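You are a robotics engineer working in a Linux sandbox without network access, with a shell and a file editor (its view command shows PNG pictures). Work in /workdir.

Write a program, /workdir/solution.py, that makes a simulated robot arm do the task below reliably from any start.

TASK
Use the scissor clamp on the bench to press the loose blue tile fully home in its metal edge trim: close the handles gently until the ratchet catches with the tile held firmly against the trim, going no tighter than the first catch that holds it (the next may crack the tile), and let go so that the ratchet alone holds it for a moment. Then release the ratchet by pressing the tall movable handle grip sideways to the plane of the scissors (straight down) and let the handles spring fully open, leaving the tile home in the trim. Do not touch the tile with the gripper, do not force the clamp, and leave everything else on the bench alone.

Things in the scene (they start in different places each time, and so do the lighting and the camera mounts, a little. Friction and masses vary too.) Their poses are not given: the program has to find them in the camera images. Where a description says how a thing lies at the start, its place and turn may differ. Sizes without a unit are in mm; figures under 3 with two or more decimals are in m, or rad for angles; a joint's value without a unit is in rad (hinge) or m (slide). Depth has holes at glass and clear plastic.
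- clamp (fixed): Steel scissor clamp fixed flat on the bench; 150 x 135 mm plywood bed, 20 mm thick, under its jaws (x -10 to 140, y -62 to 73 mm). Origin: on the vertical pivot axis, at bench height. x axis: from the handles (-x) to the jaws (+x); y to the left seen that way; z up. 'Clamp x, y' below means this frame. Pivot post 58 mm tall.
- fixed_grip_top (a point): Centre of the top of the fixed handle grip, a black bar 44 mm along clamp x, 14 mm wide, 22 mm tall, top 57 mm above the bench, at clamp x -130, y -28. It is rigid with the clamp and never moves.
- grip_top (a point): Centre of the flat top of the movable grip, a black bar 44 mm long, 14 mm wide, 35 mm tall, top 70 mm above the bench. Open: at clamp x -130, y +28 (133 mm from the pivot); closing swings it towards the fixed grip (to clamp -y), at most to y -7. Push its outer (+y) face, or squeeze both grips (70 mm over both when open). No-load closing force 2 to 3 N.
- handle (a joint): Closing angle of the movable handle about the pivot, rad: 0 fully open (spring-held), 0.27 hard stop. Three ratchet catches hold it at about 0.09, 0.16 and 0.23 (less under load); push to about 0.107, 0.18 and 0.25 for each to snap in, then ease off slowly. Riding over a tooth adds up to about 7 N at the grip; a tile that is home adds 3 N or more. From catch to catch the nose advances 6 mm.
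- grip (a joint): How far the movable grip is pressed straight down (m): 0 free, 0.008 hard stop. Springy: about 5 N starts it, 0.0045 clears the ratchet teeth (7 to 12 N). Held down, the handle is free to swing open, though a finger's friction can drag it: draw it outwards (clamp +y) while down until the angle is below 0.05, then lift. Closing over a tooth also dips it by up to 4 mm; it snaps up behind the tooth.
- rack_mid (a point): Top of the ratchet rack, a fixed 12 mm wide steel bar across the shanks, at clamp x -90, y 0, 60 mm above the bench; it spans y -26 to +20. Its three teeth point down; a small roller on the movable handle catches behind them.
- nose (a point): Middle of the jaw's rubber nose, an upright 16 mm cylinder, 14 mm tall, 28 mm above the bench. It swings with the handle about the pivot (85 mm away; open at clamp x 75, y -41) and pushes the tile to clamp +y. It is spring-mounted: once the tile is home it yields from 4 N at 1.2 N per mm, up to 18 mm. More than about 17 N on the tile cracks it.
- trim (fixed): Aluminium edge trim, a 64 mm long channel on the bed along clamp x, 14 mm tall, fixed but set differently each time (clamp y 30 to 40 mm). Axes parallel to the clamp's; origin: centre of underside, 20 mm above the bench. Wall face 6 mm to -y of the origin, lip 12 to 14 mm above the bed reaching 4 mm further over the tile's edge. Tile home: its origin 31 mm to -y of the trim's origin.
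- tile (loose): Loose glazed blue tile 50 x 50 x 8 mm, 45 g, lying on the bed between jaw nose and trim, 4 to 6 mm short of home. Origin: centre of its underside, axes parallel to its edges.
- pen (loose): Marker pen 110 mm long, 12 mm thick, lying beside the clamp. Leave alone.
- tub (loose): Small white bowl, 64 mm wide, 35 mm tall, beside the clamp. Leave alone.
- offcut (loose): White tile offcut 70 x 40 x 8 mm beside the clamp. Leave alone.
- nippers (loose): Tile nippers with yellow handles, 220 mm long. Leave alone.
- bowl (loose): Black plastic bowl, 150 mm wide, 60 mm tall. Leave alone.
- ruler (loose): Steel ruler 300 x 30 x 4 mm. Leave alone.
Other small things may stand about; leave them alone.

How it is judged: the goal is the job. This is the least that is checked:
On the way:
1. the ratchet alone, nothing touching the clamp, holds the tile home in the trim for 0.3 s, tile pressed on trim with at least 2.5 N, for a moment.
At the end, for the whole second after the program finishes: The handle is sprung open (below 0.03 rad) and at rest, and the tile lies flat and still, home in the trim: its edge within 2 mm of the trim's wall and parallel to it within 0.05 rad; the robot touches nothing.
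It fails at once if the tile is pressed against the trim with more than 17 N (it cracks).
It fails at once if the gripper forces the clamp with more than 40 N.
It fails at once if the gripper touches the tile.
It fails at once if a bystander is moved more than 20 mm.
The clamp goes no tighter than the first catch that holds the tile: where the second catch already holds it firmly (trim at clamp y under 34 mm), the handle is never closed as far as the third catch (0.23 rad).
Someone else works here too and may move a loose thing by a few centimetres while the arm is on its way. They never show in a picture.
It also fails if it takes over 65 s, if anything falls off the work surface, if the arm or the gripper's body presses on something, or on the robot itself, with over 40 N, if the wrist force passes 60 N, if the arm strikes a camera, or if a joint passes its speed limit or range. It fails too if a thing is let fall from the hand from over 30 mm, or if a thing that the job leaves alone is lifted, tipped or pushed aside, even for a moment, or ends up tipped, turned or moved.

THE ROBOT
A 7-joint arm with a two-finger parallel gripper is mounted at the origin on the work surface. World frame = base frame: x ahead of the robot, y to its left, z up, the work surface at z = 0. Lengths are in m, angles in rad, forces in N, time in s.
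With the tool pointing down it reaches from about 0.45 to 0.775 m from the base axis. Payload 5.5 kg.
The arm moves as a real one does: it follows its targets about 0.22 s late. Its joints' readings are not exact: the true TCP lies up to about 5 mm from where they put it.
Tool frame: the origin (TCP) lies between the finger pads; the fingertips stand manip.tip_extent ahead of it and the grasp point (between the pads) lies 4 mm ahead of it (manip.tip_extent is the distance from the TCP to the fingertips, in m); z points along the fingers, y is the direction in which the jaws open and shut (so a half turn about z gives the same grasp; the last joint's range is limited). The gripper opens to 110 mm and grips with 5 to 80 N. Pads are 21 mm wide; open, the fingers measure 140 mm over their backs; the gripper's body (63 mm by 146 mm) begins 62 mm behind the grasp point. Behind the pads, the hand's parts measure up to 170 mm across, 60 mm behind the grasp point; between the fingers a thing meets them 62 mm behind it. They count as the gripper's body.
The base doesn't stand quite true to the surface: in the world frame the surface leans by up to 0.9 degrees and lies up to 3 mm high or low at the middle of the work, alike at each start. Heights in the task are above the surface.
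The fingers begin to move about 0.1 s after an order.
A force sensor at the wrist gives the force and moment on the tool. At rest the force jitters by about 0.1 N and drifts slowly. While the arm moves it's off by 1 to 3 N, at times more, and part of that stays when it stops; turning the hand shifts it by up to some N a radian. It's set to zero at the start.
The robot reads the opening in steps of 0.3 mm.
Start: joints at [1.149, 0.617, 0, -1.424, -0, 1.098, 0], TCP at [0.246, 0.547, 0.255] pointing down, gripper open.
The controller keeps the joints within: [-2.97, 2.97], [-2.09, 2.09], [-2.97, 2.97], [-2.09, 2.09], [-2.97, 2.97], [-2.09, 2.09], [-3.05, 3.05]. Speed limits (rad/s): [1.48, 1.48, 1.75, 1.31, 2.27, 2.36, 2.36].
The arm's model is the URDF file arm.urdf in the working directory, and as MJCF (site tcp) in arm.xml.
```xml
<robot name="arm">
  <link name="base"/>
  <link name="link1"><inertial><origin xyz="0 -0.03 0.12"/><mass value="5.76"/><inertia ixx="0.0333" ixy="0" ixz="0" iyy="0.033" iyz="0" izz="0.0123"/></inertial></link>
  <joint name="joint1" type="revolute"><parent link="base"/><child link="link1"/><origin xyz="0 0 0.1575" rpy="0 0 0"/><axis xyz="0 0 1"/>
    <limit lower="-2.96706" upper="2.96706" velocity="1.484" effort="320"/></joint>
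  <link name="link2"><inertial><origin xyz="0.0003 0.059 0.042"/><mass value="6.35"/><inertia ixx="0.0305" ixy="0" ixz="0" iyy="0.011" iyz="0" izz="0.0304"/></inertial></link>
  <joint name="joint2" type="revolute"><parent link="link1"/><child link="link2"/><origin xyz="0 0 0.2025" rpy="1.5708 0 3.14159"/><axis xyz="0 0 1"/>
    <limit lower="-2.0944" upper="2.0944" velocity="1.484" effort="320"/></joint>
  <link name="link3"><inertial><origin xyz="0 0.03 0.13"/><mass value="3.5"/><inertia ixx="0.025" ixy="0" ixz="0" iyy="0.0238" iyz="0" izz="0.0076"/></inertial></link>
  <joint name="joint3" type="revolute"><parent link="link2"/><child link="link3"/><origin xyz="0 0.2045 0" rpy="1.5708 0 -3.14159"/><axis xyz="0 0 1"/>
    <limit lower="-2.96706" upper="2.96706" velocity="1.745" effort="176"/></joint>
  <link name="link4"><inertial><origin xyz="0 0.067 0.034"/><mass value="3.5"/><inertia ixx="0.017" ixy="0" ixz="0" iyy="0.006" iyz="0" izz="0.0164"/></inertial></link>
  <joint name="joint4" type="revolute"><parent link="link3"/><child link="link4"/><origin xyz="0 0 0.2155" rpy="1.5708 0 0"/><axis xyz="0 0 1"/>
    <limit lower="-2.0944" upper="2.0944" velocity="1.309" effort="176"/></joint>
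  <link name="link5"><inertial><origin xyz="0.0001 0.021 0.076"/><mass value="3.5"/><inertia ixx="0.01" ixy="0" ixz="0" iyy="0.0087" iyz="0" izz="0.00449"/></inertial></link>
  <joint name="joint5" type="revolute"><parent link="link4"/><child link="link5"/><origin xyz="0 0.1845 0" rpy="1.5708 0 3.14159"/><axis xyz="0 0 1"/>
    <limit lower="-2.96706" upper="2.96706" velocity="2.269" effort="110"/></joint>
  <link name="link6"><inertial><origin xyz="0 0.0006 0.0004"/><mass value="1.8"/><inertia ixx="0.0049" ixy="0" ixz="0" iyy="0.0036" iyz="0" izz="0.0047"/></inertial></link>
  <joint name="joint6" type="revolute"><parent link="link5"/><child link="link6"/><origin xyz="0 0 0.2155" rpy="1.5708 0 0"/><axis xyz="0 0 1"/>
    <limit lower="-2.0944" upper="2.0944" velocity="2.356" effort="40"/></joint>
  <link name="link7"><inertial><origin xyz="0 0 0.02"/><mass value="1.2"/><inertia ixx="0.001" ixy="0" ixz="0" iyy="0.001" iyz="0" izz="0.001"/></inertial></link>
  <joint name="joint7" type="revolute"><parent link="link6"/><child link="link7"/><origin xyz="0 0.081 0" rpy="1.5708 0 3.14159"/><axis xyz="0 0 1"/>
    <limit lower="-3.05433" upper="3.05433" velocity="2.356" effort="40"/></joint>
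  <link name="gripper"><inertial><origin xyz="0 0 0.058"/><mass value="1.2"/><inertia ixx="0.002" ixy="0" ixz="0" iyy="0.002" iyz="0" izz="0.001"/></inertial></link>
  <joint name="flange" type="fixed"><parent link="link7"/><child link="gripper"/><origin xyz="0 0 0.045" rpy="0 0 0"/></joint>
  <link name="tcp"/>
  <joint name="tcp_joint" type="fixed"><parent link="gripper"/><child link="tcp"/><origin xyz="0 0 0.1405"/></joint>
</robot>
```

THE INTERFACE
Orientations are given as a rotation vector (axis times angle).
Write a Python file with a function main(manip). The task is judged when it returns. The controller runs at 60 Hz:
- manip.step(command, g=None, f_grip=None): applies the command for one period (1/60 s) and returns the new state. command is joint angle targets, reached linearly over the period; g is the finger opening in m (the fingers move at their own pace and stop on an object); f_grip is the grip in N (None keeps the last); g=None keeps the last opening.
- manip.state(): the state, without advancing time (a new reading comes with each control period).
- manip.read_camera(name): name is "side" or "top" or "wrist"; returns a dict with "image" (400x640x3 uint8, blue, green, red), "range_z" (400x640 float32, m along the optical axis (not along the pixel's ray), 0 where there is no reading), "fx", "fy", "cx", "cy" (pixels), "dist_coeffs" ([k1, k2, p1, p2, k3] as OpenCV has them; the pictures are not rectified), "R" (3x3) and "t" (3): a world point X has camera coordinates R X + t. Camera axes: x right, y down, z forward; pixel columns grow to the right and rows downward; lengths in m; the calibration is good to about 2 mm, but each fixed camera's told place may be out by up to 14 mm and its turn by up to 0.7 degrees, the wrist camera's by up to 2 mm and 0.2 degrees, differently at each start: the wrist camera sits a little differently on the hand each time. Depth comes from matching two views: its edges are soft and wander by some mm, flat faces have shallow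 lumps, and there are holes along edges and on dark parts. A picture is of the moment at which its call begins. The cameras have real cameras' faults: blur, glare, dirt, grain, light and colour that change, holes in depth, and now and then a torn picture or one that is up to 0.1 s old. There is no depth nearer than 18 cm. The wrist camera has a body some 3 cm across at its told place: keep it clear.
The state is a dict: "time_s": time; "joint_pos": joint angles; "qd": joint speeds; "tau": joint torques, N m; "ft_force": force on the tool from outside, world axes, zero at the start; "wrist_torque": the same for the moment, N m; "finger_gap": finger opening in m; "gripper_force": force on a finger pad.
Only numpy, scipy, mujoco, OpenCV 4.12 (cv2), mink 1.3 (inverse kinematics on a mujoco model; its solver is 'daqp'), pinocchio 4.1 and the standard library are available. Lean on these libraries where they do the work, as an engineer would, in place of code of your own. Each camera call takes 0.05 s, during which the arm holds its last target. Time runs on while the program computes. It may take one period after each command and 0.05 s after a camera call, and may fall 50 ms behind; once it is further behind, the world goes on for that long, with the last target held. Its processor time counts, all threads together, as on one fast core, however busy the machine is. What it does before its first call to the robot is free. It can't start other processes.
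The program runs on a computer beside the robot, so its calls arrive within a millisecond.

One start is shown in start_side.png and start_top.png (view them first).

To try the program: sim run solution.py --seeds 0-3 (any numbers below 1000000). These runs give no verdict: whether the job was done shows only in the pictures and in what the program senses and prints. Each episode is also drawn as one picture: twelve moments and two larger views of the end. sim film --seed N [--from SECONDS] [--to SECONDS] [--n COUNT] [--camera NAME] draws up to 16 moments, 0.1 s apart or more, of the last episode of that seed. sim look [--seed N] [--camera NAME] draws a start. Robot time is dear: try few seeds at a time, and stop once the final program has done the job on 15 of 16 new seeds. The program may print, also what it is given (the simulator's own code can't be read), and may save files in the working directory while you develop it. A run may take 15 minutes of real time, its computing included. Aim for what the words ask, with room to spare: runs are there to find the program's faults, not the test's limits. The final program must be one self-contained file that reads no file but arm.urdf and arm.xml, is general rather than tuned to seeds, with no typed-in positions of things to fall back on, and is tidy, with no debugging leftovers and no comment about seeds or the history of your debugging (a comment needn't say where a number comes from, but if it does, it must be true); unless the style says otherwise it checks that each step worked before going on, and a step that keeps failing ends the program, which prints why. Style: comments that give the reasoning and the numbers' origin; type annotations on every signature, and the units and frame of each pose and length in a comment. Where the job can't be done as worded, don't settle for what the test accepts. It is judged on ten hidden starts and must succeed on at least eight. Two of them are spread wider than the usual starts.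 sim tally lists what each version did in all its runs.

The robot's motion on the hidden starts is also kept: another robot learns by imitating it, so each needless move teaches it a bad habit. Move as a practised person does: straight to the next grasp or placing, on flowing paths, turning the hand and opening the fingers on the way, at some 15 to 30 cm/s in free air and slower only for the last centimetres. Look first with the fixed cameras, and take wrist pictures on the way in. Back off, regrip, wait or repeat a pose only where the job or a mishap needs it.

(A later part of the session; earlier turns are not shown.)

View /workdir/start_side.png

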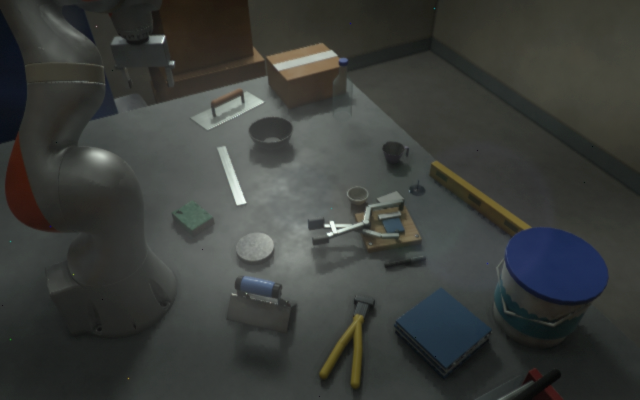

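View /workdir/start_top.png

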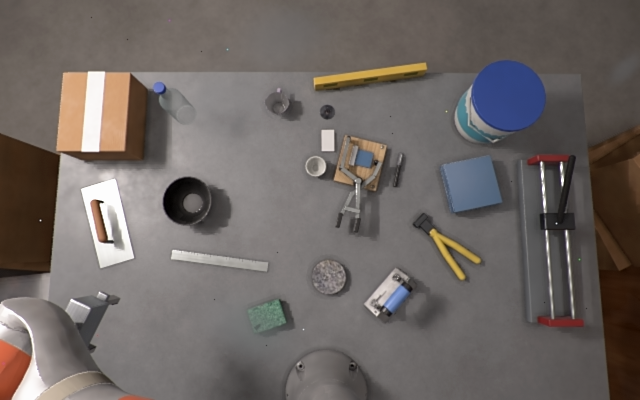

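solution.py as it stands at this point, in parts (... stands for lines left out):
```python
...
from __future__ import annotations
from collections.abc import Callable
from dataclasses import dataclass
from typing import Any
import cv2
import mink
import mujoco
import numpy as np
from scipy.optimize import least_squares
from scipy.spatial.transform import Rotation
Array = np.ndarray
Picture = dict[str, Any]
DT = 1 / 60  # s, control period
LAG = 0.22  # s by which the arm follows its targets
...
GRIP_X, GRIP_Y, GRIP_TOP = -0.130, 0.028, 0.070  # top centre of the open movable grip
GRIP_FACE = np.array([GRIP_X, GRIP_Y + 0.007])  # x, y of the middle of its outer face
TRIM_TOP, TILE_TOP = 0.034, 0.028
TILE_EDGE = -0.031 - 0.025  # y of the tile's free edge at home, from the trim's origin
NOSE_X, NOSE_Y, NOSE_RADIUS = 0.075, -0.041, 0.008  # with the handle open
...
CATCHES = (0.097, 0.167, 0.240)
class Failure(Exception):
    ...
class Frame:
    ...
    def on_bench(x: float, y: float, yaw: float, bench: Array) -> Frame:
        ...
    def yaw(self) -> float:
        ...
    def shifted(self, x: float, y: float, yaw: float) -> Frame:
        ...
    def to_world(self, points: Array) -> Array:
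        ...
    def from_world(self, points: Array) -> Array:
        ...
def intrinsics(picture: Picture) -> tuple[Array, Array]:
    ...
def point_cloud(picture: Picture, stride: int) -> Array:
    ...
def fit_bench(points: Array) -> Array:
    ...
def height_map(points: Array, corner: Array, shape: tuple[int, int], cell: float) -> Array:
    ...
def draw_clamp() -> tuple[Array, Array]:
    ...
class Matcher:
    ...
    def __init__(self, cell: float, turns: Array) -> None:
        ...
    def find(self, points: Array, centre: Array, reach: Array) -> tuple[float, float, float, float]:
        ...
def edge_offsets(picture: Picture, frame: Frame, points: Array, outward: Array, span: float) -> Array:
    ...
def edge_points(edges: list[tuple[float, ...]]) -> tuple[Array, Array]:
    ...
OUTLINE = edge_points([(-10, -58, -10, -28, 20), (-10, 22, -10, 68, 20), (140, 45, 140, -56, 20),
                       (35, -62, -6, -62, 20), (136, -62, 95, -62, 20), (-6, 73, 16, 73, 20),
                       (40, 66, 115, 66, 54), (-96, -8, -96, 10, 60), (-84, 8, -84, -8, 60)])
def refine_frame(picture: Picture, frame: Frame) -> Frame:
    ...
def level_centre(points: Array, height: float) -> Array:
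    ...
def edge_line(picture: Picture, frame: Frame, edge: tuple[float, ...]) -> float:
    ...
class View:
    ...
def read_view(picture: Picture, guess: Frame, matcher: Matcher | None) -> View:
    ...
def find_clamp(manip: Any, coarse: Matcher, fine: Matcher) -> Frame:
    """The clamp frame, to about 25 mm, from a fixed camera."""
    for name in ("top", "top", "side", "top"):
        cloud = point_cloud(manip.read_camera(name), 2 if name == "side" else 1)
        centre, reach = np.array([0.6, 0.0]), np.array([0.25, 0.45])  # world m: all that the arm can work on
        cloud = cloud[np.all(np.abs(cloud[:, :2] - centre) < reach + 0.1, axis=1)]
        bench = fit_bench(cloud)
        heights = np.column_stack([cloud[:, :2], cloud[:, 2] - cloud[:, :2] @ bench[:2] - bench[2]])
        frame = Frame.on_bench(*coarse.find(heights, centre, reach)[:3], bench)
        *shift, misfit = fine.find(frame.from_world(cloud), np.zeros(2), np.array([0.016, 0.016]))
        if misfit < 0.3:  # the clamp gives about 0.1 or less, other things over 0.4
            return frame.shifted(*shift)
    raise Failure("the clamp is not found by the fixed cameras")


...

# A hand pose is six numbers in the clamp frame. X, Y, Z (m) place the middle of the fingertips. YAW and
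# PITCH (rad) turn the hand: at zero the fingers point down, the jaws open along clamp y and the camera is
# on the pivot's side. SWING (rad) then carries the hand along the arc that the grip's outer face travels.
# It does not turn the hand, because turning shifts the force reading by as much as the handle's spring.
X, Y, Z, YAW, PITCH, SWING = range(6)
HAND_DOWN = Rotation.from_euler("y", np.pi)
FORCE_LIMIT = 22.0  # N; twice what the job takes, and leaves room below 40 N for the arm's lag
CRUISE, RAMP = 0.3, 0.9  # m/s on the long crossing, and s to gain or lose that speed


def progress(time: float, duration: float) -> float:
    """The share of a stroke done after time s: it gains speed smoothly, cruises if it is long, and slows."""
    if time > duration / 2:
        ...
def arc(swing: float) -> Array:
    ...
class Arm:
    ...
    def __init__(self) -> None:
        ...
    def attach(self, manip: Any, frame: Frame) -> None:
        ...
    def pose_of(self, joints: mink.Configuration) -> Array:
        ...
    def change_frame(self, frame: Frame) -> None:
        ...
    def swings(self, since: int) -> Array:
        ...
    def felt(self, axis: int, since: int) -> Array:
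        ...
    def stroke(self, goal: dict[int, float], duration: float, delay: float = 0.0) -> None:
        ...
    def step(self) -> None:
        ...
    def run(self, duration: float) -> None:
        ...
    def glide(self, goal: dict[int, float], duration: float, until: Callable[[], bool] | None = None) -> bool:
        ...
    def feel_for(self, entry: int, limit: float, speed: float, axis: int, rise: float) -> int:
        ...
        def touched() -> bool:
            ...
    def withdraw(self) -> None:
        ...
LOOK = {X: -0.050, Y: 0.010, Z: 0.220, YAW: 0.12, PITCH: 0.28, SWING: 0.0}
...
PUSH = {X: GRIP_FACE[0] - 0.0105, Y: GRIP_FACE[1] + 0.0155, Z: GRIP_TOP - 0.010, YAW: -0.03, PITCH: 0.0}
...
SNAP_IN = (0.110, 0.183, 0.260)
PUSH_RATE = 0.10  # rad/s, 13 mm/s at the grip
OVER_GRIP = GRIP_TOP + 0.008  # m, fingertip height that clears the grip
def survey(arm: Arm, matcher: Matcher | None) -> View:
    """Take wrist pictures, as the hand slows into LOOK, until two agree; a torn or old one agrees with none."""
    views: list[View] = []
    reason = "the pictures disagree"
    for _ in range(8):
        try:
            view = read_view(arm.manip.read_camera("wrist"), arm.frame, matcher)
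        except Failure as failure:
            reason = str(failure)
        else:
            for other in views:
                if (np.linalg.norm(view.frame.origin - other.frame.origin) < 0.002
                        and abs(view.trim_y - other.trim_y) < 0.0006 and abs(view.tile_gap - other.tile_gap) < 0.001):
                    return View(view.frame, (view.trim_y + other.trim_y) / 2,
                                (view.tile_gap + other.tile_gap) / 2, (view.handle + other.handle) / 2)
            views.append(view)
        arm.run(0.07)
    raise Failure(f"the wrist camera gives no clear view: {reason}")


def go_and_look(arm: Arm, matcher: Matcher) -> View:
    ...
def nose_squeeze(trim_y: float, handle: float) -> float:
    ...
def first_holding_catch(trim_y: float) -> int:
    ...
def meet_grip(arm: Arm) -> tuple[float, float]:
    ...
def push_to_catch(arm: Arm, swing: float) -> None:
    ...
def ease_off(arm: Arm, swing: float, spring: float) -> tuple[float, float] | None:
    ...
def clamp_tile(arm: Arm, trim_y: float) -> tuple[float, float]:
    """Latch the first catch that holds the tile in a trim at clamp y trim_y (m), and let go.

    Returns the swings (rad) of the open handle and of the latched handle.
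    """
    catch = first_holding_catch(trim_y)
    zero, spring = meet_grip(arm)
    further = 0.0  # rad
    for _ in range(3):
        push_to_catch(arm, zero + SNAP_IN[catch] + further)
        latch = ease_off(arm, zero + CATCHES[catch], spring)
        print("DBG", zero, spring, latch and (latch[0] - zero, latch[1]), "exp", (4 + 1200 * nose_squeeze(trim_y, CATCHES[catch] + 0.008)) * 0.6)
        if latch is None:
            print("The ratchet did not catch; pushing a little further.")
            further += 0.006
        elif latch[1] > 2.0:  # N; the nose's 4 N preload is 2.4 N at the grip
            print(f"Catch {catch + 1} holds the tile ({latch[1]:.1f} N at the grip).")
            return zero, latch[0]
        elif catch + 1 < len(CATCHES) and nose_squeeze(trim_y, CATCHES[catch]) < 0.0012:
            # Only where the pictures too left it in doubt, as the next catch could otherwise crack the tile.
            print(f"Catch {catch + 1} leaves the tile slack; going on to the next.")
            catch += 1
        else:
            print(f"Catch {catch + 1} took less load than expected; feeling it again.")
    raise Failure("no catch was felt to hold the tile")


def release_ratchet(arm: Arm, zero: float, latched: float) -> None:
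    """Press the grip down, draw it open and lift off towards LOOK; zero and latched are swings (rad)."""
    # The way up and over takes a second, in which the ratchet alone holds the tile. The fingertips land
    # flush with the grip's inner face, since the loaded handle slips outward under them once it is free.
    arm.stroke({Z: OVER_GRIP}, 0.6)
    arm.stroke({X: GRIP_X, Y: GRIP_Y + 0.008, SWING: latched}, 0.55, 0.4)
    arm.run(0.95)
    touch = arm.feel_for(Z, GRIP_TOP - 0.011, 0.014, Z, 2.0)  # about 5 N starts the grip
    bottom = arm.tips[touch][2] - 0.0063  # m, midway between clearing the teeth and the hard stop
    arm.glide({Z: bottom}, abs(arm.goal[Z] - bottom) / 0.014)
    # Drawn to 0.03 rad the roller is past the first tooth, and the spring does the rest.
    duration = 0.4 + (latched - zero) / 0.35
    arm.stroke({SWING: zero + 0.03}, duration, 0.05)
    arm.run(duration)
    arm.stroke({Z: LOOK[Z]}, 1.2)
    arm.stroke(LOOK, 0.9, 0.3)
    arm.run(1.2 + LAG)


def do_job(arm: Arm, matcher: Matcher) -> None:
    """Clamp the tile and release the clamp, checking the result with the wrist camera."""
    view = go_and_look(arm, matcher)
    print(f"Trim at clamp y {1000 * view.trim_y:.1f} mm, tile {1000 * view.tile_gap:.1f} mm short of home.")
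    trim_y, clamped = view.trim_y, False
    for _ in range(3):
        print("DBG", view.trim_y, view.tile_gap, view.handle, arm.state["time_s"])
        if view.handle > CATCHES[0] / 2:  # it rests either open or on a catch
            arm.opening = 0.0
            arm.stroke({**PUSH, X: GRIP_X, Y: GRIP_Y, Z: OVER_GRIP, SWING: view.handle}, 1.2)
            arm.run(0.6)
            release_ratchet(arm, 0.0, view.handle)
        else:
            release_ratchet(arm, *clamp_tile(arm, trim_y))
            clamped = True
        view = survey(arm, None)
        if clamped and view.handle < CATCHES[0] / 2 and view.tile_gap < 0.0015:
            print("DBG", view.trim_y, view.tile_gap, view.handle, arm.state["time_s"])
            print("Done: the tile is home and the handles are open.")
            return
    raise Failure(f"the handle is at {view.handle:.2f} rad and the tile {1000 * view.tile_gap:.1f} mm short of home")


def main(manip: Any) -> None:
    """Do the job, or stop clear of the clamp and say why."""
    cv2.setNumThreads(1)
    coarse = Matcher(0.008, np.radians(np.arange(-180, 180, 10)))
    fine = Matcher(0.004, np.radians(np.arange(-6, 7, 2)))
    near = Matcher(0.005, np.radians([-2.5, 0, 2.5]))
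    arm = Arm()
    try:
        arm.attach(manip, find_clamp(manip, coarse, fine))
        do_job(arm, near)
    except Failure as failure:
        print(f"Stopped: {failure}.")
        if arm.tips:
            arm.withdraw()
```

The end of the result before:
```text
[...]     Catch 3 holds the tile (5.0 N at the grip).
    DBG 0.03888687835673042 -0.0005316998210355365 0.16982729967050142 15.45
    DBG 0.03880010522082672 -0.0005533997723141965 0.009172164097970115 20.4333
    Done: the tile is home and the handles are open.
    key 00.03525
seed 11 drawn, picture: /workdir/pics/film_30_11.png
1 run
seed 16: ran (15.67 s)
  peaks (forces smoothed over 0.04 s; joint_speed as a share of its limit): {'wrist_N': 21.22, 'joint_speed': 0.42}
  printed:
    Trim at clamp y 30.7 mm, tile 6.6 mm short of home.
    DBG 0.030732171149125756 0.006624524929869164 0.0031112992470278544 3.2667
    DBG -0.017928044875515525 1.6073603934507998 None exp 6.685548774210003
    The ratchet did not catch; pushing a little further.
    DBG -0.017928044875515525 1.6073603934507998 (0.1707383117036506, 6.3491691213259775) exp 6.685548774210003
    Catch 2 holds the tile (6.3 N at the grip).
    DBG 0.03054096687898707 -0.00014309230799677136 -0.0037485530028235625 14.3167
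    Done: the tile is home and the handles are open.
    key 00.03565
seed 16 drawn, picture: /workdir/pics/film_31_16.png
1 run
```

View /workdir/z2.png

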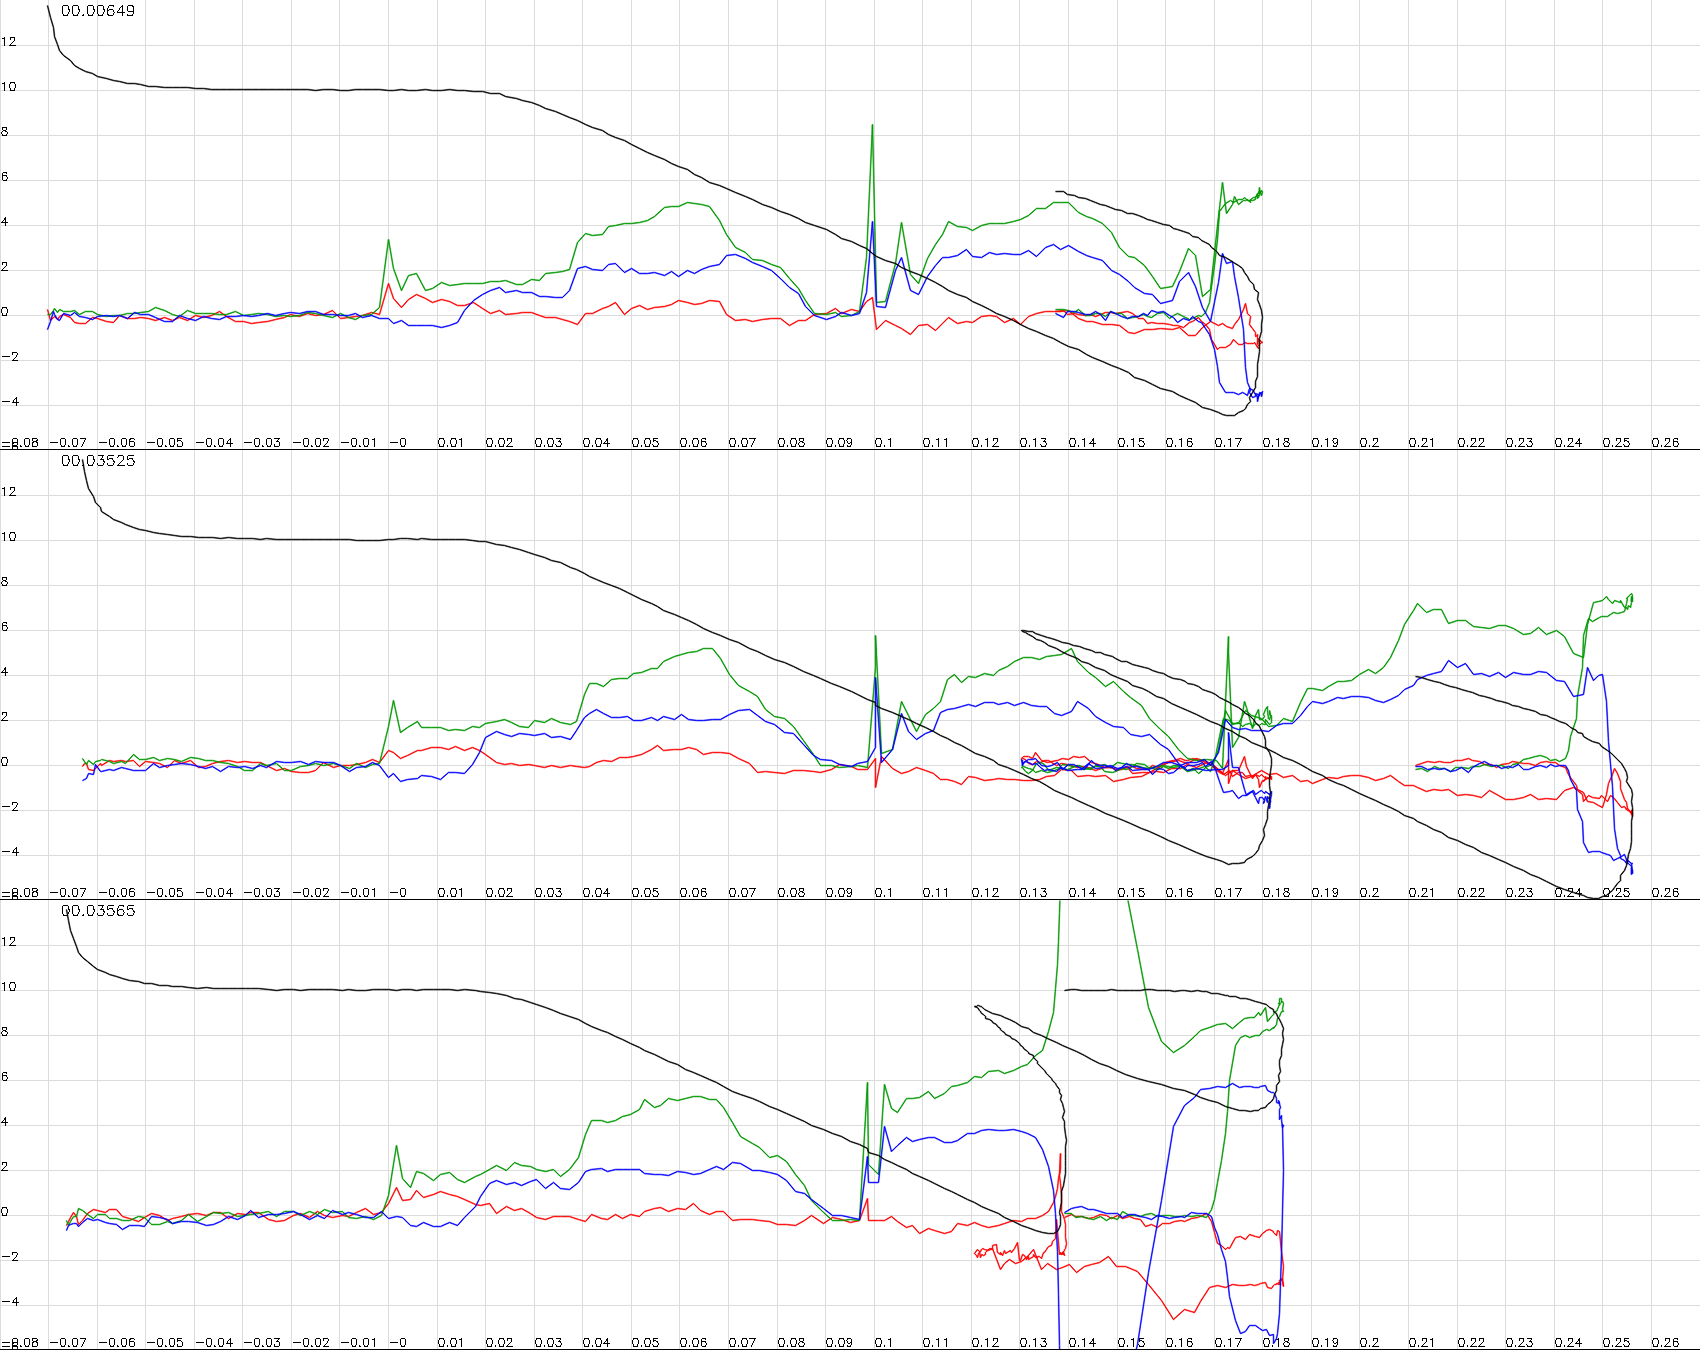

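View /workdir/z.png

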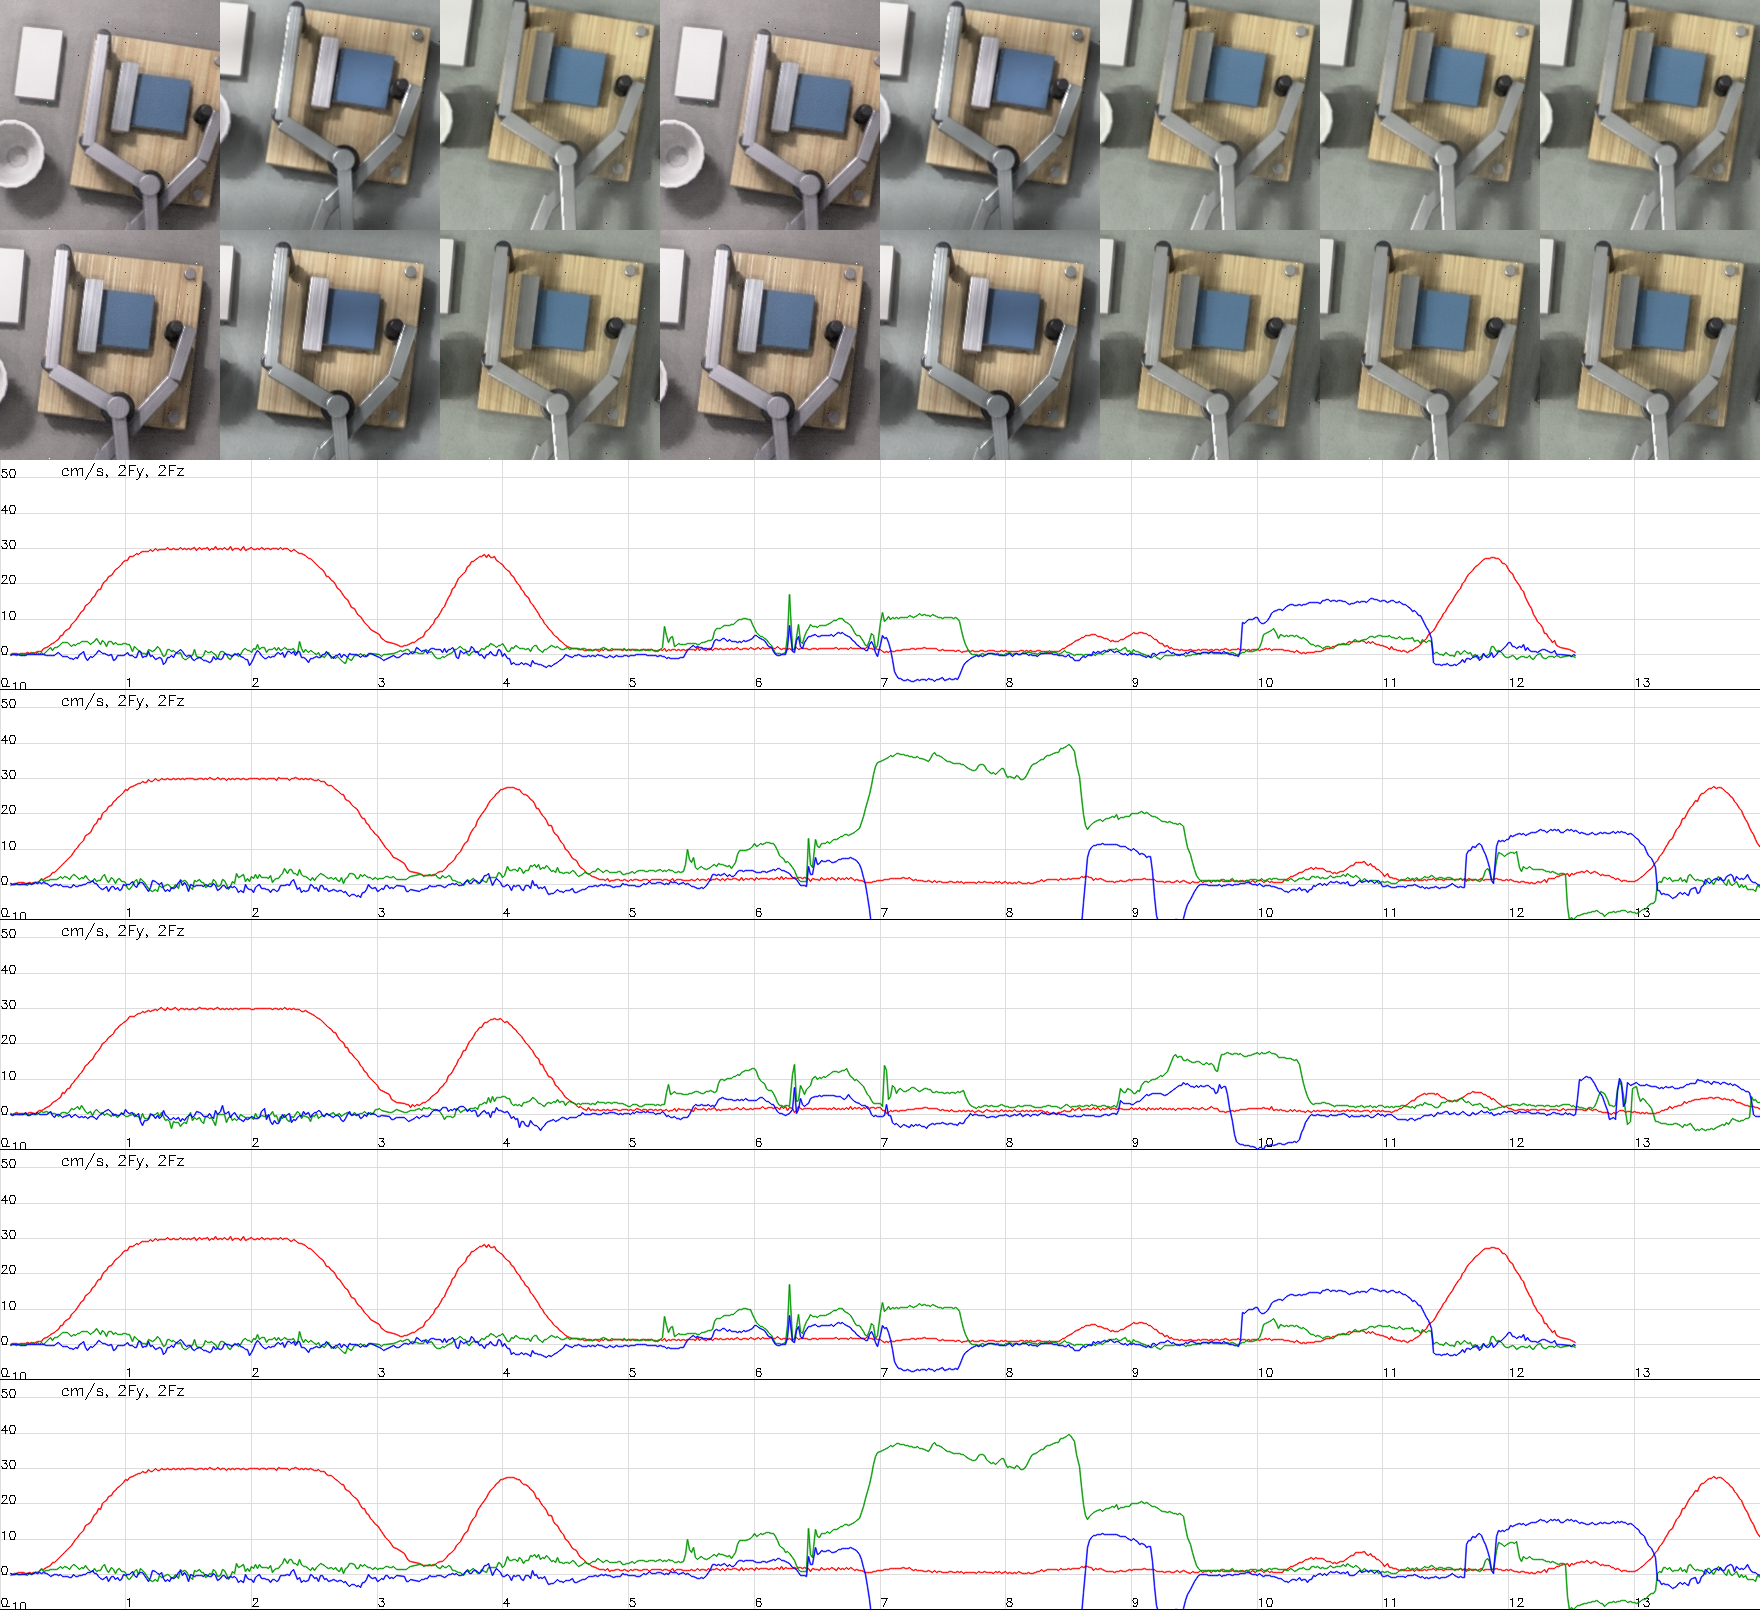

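```bash
cd /workdir; python - <<'E'
s=open('solution.py').read()
s=''.join(l for l in s.splitlines(True) if '"DBG"' not in l)
def r(a,b):
    global s
    assert s.count(a)==1,a
    s=s.replace(a,b)
r("FORCE_LIMIT = 22.0  # N; twice what the job takes, and leaves room below 40 N for the arm's lag","FORCE_LIMIT = 25.0  # N; twice what the job takes, with room below 40 N for the arm's lag")
r("    for _ in range(8):\n        try:","""    for attempt in range(10):
        if attempt == 5:  # glare and its holes in the depth move with the viewpoint
            arm.stroke({X: arm.goal[X] + 0.015, Y: arm.goal[Y] + 0.025}, 0.5)
            arm.run(0.5 + LAG)
        try:""")
r('''        if clamped and view.handle < CATCHES[0] / 2 and view.tile_gap < 0.0015:
            print("Done: the tile is home and the handles are open.")
''','''        # A tile 0.05 rad askew would leave the middle of its edge 1.25 mm short, so a small gap means square too.
        if clamped and view.handle < CATCHES[0] / 2 and view.tile_gap < 0.0008:
            print(f"Done: the tile is home (gap {1000 * view.tile_gap:.1f} mm), the handle open ({view.handle:.3f} rad).")
''')
r('''        if view.handle > CATCHES[0] / 2:  # it rests either open or on a catch
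''','''        if view.handle > CATCHES[0] / 2:  # still latched, as it rests either open or on a catch
''')
r('''print(f"Catch {catch + 1} holds the tile ({latch[1]:.1f} N at the grip).")''','''print(f"Catch {catch + 1} holds the tile at {latch[0] - zero:.3f} rad ({latch[1]:.1f} N at the grip).")''')
r('''    """The clamp frame, to about 25 mm, from a fixed camera."""
''','''    """The clamp frame, to about 25 mm, from the top camera or, failing that, the side one."""
''')
r('''    arm.run(duration)
    arm.stroke({Z: LOOK[Z]}, 1.2)''','''    arm.run(duration)
    # Straight up at first, so that the fingertips leave the grip before they move sideways.
    arm.stroke({Z: LOOK[Z]}, 1.2)''')
r('''    cv2.setNumThreads(1)
''','''    cv2.setNumThreads(1)
    # Templates and the arm model are built before the first call to the robot, while time is free.
    # Grid (m) and yaws: the whole bench at any turn, that result refined, and the wrist camera's view.
''')
r("for _ in range(3):\n        if view.handle","for _ in range(3):\n        if view.handle")
open('solution.py','w').write(s)
E
awk 'length>120{print FILENAME": "FNR": "length}' solution.py; sed -n '285,640p' solution.py
```

```text
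solution.py: 624: 122
def find_clamp(manip: Any, coarse: Matcher, fine: Matcher) -> Frame:
    """The clamp frame, to about 25 mm, from the top camera or, failing that, the side one."""
    for name in ("top", "top", "side", "top"):
        cloud = point_cloud(manip.read_camera(name), 2 if name == "side" else 1)
        centre, reach = np.array([0.6, 0.0]), np.array([0.25, 0.45])  # world m: all that the arm can work on
        cloud = cloud[np.all(np.abs(cloud[:, :2] - centre) < reach + 0.1, axis=1)]
        bench = fit_bench(cloud)
        heights = np.column_stack([cloud[:, :2], cloud[:, 2] - cloud[:, :2] @ bench[:2] - bench[2]])
        frame = Frame.on_bench(*coarse.find(heights, centre, reach)[:3], bench)
        *shift, misfit = fine.find(frame.from_world(cloud), np.zeros(2), np.array([0.016, 0.016]))
        if misfit < 0.3:  # the clamp gives about 0.1 or less, other things over 0.4
            return frame.shifted(*shift)
    raise Failure("the clamp is not found by the fixed cameras")


# ---------------------------------------------------------------- moving

# A hand pose is six numbers in the clamp frame. X, Y, Z (m) place the middle of the fingertips. YAW and
# PITCH (rad) turn the hand: at zero the fingers point down, the jaws open along clamp y and the camera is
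# on the pivot's side. SWING (rad) then carries the hand along the arc that the grip's outer face travels.
# It does not turn the hand, because turning shifts the force reading by as much as the handle's spring.
X, Y, Z, YAW, PITCH, SWING = range(6)
HAND_DOWN = Rotation.from_euler("y", np.pi)
FORCE_LIMIT = 25.0  # N; twice what the job takes, with room below 40 N for the arm's lag
CRUISE, RAMP = 0.3, 0.9  # m/s on the long crossing, and s to gain or lose that speed


def progress(time: float, duration: float) -> float:
    """The share of a stroke done after time s: it gains speed smoothly, cruises if it is long, and slows."""
    if time > duration / 2:
        return 1.0 - progress(duration - time, duration)
    ramp = min(RAMP, duration / 2)
    share = min(max(time / ramp, 0.0), 1.0)
    return (ramp * (share ** 3 - share ** 4 / 2) + max(time - ramp, 0.0)) / (duration - ramp)


def arc(swing: float) -> Array:
    """How far (clamp frame, m) the grip's outer face has moved at this handle angle (rad)."""
    c, s = np.cos(swing), np.sin(swing)
    return np.append(np.array([[c, -s], [s, c]]) @ GRIP_FACE - GRIP_FACE, 0.0)


class Arm:
    """Moves the hand by adding up smooth strokes, which may overlap so that the path flows."""

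    def __init__(self) -> None:
        model = mujoco.MjModel.from_xml_path("arm.xml")
        self.target, self.actual = mink.Configuration(model), mink.Configuration(model)
        # Place outweighs turn, so at the inner edge of its reach the hand leans and still gets there.
        self.task = mink.FrameTask("tcp", "site", position_cost=1.0, orientation_cost=0.05)
        self.elbow_up = mink.PostureTask(model, cost=[0, 0, 0.02, 0, 0, 0, 0])
        self.elbow_up.set_target(np.zeros(7))
        speeds = (1.48, 1.48, 1.75, 1.31, 2.27, 2.36, 2.36)  # rad/s, the arm's limits
        self.limits = [mink.ConfigurationLimit(model, min_distance_from_limits=0.03),
                       mink.VelocityLimit(model, {f"joint{i + 1}": 0.75 * v for i, v in enumerate(speeds)})]
        self.strokes: list[tuple[float, float, Array]] = []  # start (s), duration (s), change of pose
        self.clock = 0.0  # s of commanded motion
        self.opening: float | None = None  # m
        self.guarded = True  # stop at FORCE_LIMIT
        self.tare = np.zeros(3)  # the sensor's offset: N, clamp axes
        # One entry per control period: the wrist force (N, clamp axes) and the fingertips (m, clamp frame).
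        self.forces: list[Array] = []
        self.tips: list[Array] = []

    def attach(self, manip: Any, frame: Frame) -> None:
        """Start from where the robot stands, with poses given in this clamp frame."""
        self.manip, self.frame, self.state = manip, frame, manip.state()
        self.target.update(self.state["joint_pos"])
        self.goal = self.pose_of(self.target)  # the pose at which all strokes end

    def pose_of(self, joints: mink.Configuration) -> Array:
        """The hand pose of a joint configuration, written with no swing."""
        tcp = joints.get_transform_frame_to_world("tcp", "site")
        axes = tcp.rotation().as_matrix()
        tip = self.frame.from_world(tcp.translation() + self.manip.tip_extent * axes[:, 2])
        turn = Rotation.from_euler("z", -self.frame.yaw) * Rotation.from_matrix(axes) * HAND_DOWN.inv()
        yaw, pitch, _ = turn.as_euler("ZYX")
        return np.array([*tip, yaw, -pitch, 0.0])

    def change_frame(self, frame: Frame) -> None:
        """Take up a better estimate of the clamp frame without moving the hand."""
        before = self.pose_of(self.target)
        self.frame = frame
        self.goal += self.pose_of(self.target) - before

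    def swings(self, since: int) -> Array:
        """The swing (rad) that the lagging arm had really reached, from reading number since on."""
        x, y = (np.array(self.tips[since:])[:, :2] - self.goal[:2] + GRIP_FACE).T
        return np.arctan2(GRIP_FACE[1], -GRIP_FACE[0]) - np.arctan2(y, -x)

    def felt(self, axis: int, since: int) -> Array:
        """The tared force (N) along a clamp axis, from reading number since on."""
        return np.array(self.forces[since:])[:, axis] - self.tare[axis]

    def stroke(self, goal: dict[int, float], duration: float, delay: float = 0.0) -> None:
        """Plan a smooth change of some pose entries, taking duration s and starting after delay s."""
        change = np.zeros(6)
        for entry, value in goal.items():
            change[entry] = value - self.goal[entry]
        self.goal += change
        self.strokes.append((self.clock + delay, duration, change))

    def step(self) -> None:
        """Command one control period of the planned motion."""
        self.clock += DT
        self.strokes = [s for s in self.strokes if s[0] + s[1] > self.clock]
        pose = self.goal.copy()
        for start, duration, change in self.strokes:
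            pose -= change * (1 - progress(self.clock - start, duration))
        # The bench's lean of under a degree matters for places, but not for the hand's attitude.
        axes = (Rotation.from_euler("ZY", [self.frame.yaw + pose[YAW], -pose[PITCH]]) * HAND_DOWN).as_matrix()
        tcp = self.frame.to_world(pose[:3] + arc(pose[SWING])) - self.manip.tip_extent * axes[:, 2]
        self.task.set_target(mink.SE3.from_rotation_and_translation(mink.SO3.from_matrix(axes), tcp))
        velocity = mink.solve_ik(self.target, [self.task, self.elbow_up], DT, "daqp", 1e-6, limits=self.limits)
        self.target.integrate_inplace(velocity, DT)
        self.state = self.manip.step(self.target.q, self.opening, 20.0)
        self.actual.update(self.state["joint_pos"])
        self.tips.append(self.pose_of(self.actual)[:3])
        self.forces.append(self.state["ft_force"] @ self.frame.axes)
        if self.guarded and np.linalg.norm(np.mean(self.forces[-3:], axis=0) - self.tare) > FORCE_LIMIT:
            raise Failure("the hand met too much force")

    def run(self, duration: float) -> None:
        """Follow the plan for duration s."""
        for _ in range(round(duration / DT)):
            self.step()

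    def glide(self, goal: dict[int, float], duration: float, until: Callable[[], bool] | None = None) -> bool:
        """Change some pose entries at a steady rate over duration s; True if until ended it early."""
        entries, count = list(goal), max(1, round(duration / DT))
        for values in np.linspace(self.goal[entries], list(goal.values()), count + 1)[1:]:
            self.goal[entries] = values
            self.step()
            if until is not None and until():
                return True
        return False

    def feel_for(self, entry: int, limit: float, speed: float, axis: int, rise: float) -> int:
        """Move a pose entry towards limit at speed (m or rad, per s) until the hand touches something.

        A touch is a lasting step of rise N along a clamp axis, so the sensor's offset does not matter; the
        readings before the step become the tare. Returns the number of the reading at which it began.
        """
        lasting, before = 5, 10  # readings
        settled = len(self.forces) + round(LAG / DT) + lasting

        def touched() -> bool:
            """Whether the newest readings all stand clear of those before them."""
            force = self.felt(axis, -lasting - before)
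            return len(self.forces) >= settled and force[-lasting:].min() > np.median(force[:before]) + rise

        if not self.glide({entry: limit}, abs(limit - self.goal[entry]) / speed, touched):
            raise Failure("the grip was not felt where it was seen")
        self.tare = np.median(self.forces[-lasting - before:-lasting], axis=0)
        return len(self.forces) - lasting

    def withdraw(self) -> None:
        """Drop the plan, take the load off and lift the hand clear of the clamp."""
        self.guarded, self.strokes = False, []
        self.goal = self.pose_of(self.target)
        force = self.forces[-1] - self.tare
        x, y, z = self.tips[-1] + 0.012 * force / max(np.linalg.norm(force), FORCE_LIMIT)  # give way by up to 12 mm
        self.stroke({X: x, Y: y, Z: z}, 0.2)
        self.stroke({Z: max(z, 0.15)}, 1.0, 0.1)
        self.run(1.1 + LAG)


# ---------------------------------------------------------------- the job

# From here the camera, which leans 0.28 rad towards the fingers, looks straight down on the whole clamp.
# The yaw slants the clamp's edges across the pixel grid, so that they average out to less than a pixel.
LOOK = {X: -0.050, Y: 0.010, Z: 0.220, YAW: 0.12, PITCH: 0.28, SWING: 0.0}
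# The shut fingers are 21 by 30 mm. Yawed a little, they meet the grip with the same upright corner at every
# handle angle; this pose sets that corner on the middle of the grip's outer face, 10 mm below its top.
PUSH = {X: GRIP_FACE[0] - 0.0105, Y: GRIP_FACE[1] + 0.0155, Z: GRIP_TOP - 0.010, YAW: -0.03, PITCH: 0.0}
# Handle angles (rad) that snap each catch in: the task's, plus the arm's give. The last has no tooth after
# it, so it gets half the room up to the hard stop.
SNAP_IN = (0.110, 0.183, 0.260)
PUSH_RATE = 0.10  # rad/s, 13 mm/s at the grip
OVER_GRIP = GRIP_TOP + 0.008  # m, fingertip height that clears the grip


def survey(arm: Arm, matcher: Matcher | None) -> View:
    """Take wrist pictures, as the hand slows into LOOK, until two agree; a torn or old one agrees with none."""
    views: list[View] = []
    reason = "the pictures disagree"
    for attempt in range(10):
        if attempt == 5:  # glare and its holes in the depth move with the viewpoint
            arm.stroke({X: arm.goal[X] + 0.015, Y: arm.goal[Y] + 0.025}, 0.5)
            arm.run(0.5 + LAG)
        try:
            view = read_view(arm.manip.read_camera("wrist"), arm.frame, matcher)
        except Failure as failure:
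            reason = str(failure)
        else:
            for other in views:
                if (np.linalg.norm(view.frame.origin - other.frame.origin) < 0.002
                        and abs(view.trim_y - other.trim_y) < 0.0006 and abs(view.tile_gap - other.tile_gap) < 0.001):
                    return View(view.frame, (view.trim_y + other.trim_y) / 2,
                                (view.tile_gap + other.tile_gap) / 2, (view.handle + other.handle) / 2)
            views.append(view)
        arm.run(0.07)
    raise Failure(f"the wrist camera gives no clear view: {reason}")


def go_and_look(arm: Arm, matcher: Matcher) -> View:
    """Cross to the clamp, at about the starting height, and measure it."""
    duration = RAMP + np.linalg.norm(arm.goal[:3] - [LOOK[X], LOOK[Y], LOOK[Z]]) / CRUISE
    # The hand starts to sink as it arrives, so it rounds the corner slowly enough for pictures without stopping.
    arm.stroke({**LOOK, Z: LOOK[Z] + 0.015}, duration)
    arm.stroke({Z: LOOK[Z] - 0.010}, 1.0, duration - 0.4)
    arm.run(duration - 0.05)
    view = survey(arm, matcher)
    arm.change_frame(view.frame)
    return view


def nose_squeeze(trim_y: float, handle: float) -> float:
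    """How far (m) the nose must yield at a handle angle (rad), with the tile home in a trim at clamp y trim_y (m)."""
    return NOSE_X * np.sin(handle) + NOSE_Y * np.cos(handle) + NOSE_RADIUS - (trim_y + TILE_EDGE)


def first_holding_catch(trim_y: float) -> int:
    """The index of the first catch that holds the tile in a trim at clamp y trim_y (m)."""
    for index, angle in enumerate(CATCHES[:-1]):
        # The nose's 4 N preload holds the tile as soon as the nose yields at all; 0.5 mm covers the camera's error.
        if nose_squeeze(trim_y, angle) > 0.0005:
            return index
    return len(CATCHES) - 1


def meet_grip(arm: Arm) -> tuple[float, float]:
    """Come down beside the open grip and move in until it is felt.

    Returns the swing (rad) at which the handle is at zero, and the force (N) of the handle's spring.
    """
    arm.opening = 0.0
    # The sideways stroke ends first, so the last of the way down is straight, 11 mm outside the grip.
    arm.stroke({**PUSH, Z: arm.goal[Z], SWING: -0.085}, 0.95)
    arm.stroke({Z: PUSH[Z]}, 1.25)
    arm.run(1.25)
    if arm.state["finger_gap"] > 0.005:
        raise Failure("the fingers did not shut")
    touch = arm.feel_for(SWING, 0.085, PUSH_RATE, Y, 0.8)  # the spring gives 2 to 3 N
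    return float(arm.swings(touch)[0]), float(np.median(arm.felt(Y, touch)))


def push_to_catch(arm: Arm, swing: float) -> None:
    """Push the grip over the teeth as far as this swing (rad) and let it snap up there."""
    # Each tooth dips the grip by 4 mm in about 0.04 rad. A finger held level would fight that dip by friction
    # and treble the force, so it sinks at the same slope.
    travel = swing - arm.goal[SWING]
    arm.glide({SWING: swing, Z: arm.goal[Z] - 0.1 * travel}, travel / PUSH_RATE)
    # The same friction could keep the grip down, so the finger then rises by the grip's whole travel.
    arm.glide({Z: min(arm.goal[Z] + 0.008, PUSH[Z])}, 0.4)


def ease_off(arm: Arm, swing: float, spring: float) -> tuple[float, float] | None:
    """Back away slowly through the catch expected at this swing (rad); spring is the handle's own force (N).

    Returns the swing at which the ratchet took over and the tile's load (N at the grip) that it took,
    or None if the handle is still following the finger.
    """
    start = len(arm.forces)
    arm.glide({SWING: swing - 0.043, Z: min(arm.goal[Z] + 0.004, PUSH[Z])}, 0.9)
    swings, force = arm.swings(start), arm.felt(Y, start)
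    free = np.median(force[-5:])
    pressing = np.flatnonzero(force > free + 1.0)
    if free > spring or len(pressing) == 0:  # unlatched, the handle would be pressing back down the tooth's ramp
        return None
    # The force passes to the ratchet within 0.004 rad; the readings just before that show the whole load.
    parted = swings[pressing[-1]]
    loaded = force[np.argsort(np.abs(swings - parted - 0.005))[:3]]
    return float(parted), float(np.median(loaded) - free - spring)


def clamp_tile(arm: Arm, trim_y: float) -> tuple[float, float]:
    """Latch the first catch that holds the tile in a trim at clamp y trim_y (m), and let go.

    Returns the swings (rad) of the open handle and of the latched handle.
    """
    catch = first_holding_catch(trim_y)
    zero, spring = meet_grip(arm)
    further = 0.0  # rad
    for _ in range(3):
        push_to_catch(arm, zero + SNAP_IN[catch] + further)
        latch = ease_off(arm, zero + CATCHES[catch], spring)
        if latch is None:
            print("The ratchet did not catch; pushing a little further.")
            further += 0.006
        elif latch[1] > 2.0:  # N; the nose's 4 N preload is 2.4 N at the grip
            print(f"Catch {catch + 1} holds the tile at {latch[0] - zero:.3f} rad ({latch[1]:.1f} N at the grip).")
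            return zero, latch[0]
        elif catch + 1 < len(CATCHES) and nose_squeeze(trim_y, CATCHES[catch]) < 0.0012:
            # Only where the pictures too left it in doubt, as the next catch could otherwise crack the tile.
            print(f"Catch {catch + 1} leaves the tile slack; going on to the next.")
            catch += 1
        else:
            print(f"Catch {catch + 1} took less load than expected; feeling it again.")
    raise Failure("no catch was felt to hold the tile")


def release_ratchet(arm: Arm, zero: float, latched: float) -> None:
    """Press the grip down, draw it open and lift off towards LOOK; zero and latched are swings (rad)."""
    # The way up and over takes a second, in which the ratchet alone holds the tile. The fingertips land
    # flush with the grip's inner face, since the loaded handle slips outward under them once it is free.
    arm.stroke({Z: OVER_GRIP}, 0.6)
    arm.stroke({X: GRIP_X, Y: GRIP_Y + 0.008, SWING: latched}, 0.55, 0.4)
    arm.run(0.95)
    touch = arm.feel_for(Z, GRIP_TOP - 0.011, 0.014, Z, 2.0)  # about 5 N starts the grip
    bottom = arm.tips[touch][2] - 0.0063  # m, midway between clearing the teeth and the hard stop
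    arm.glide({Z: bottom}, abs(arm.goal[Z] - bottom) / 0.014)
    # Drawn to 0.03 rad the roller is past the first tooth, and the spring does the rest.
    duration = 0.4 + (latched - zero) / 0.35
    arm.stroke({SWING: zero + 0.03}, duration, 0.05)
    arm.run(duration)
    # Straight up at first, so that the fingertips leave the grip before they move sideways.
    arm.stroke({Z: LOOK[Z]}, 1.2)
    arm.stroke(LOOK, 0.9, 0.3)
    arm.run(1.2 + LAG)


def do_job(arm: Arm, matcher: Matcher) -> None:
    """Clamp the tile and release the clamp, checking the result with the wrist camera."""
    view = go_and_look(arm, matcher)
    print(f"Trim at clamp y {1000 * view.trim_y:.1f} mm, tile {1000 * view.tile_gap:.1f} mm short of home.")
    trim_y, clamped = view.trim_y, False
    for _ in range(3):
        if view.handle > CATCHES[0] / 2:  # still latched, as it rests either open or on a catch
            arm.opening = 0.0
            arm.stroke({**PUSH, X: GRIP_X, Y: GRIP_Y, Z: OVER_GRIP, SWING: view.handle}, 1.2)
            arm.run(0.6)
            release_ratchet(arm, 0.0, view.handle)
        else:
            release_ratchet(arm, *clamp_tile(arm, trim_y))
            clamped = True
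        view = survey(arm, None)
        # A tile 0.05 rad askew would leave the middle of its edge 1.25 mm short, so a small gap means square too.
        if clamped and view.handle < CATCHES[0] / 2 and view.tile_gap < 0.0008:
            print(f"Done: the tile is home (gap {1000 * view.tile_gap:.1f} mm), the handle open ({view.handle:.3f} rad).")
            return
    raise Failure(f"the handle is at {view.handle:.2f} rad and the tile {1000 * view.tile_gap:.1f} mm short of home")


def main(manip: Any) -> None:
    """Do the job, or stop clear of the clamp and say why."""
    cv2.setNumThreads(1)
    # Templates and the arm model are built before the first call to the robot, while time is free.
    # Grid (m) and yaws: the whole bench at any turn, that result refined, and the wrist camera's view.
    coarse = Matcher(0.008, np.radians(np.arange(-180, 180, 10)))
    fine = Matcher(0.004, np.radians(np.arange(-6, 7, 2)))
    near = Matcher(0.005, np.radians([-2.5, 0, 2.5]))
    arm = Arm()
    try:
        arm.attach(manip, find_clamp(manip, coarse, fine))
        do_job(arm, near)
```

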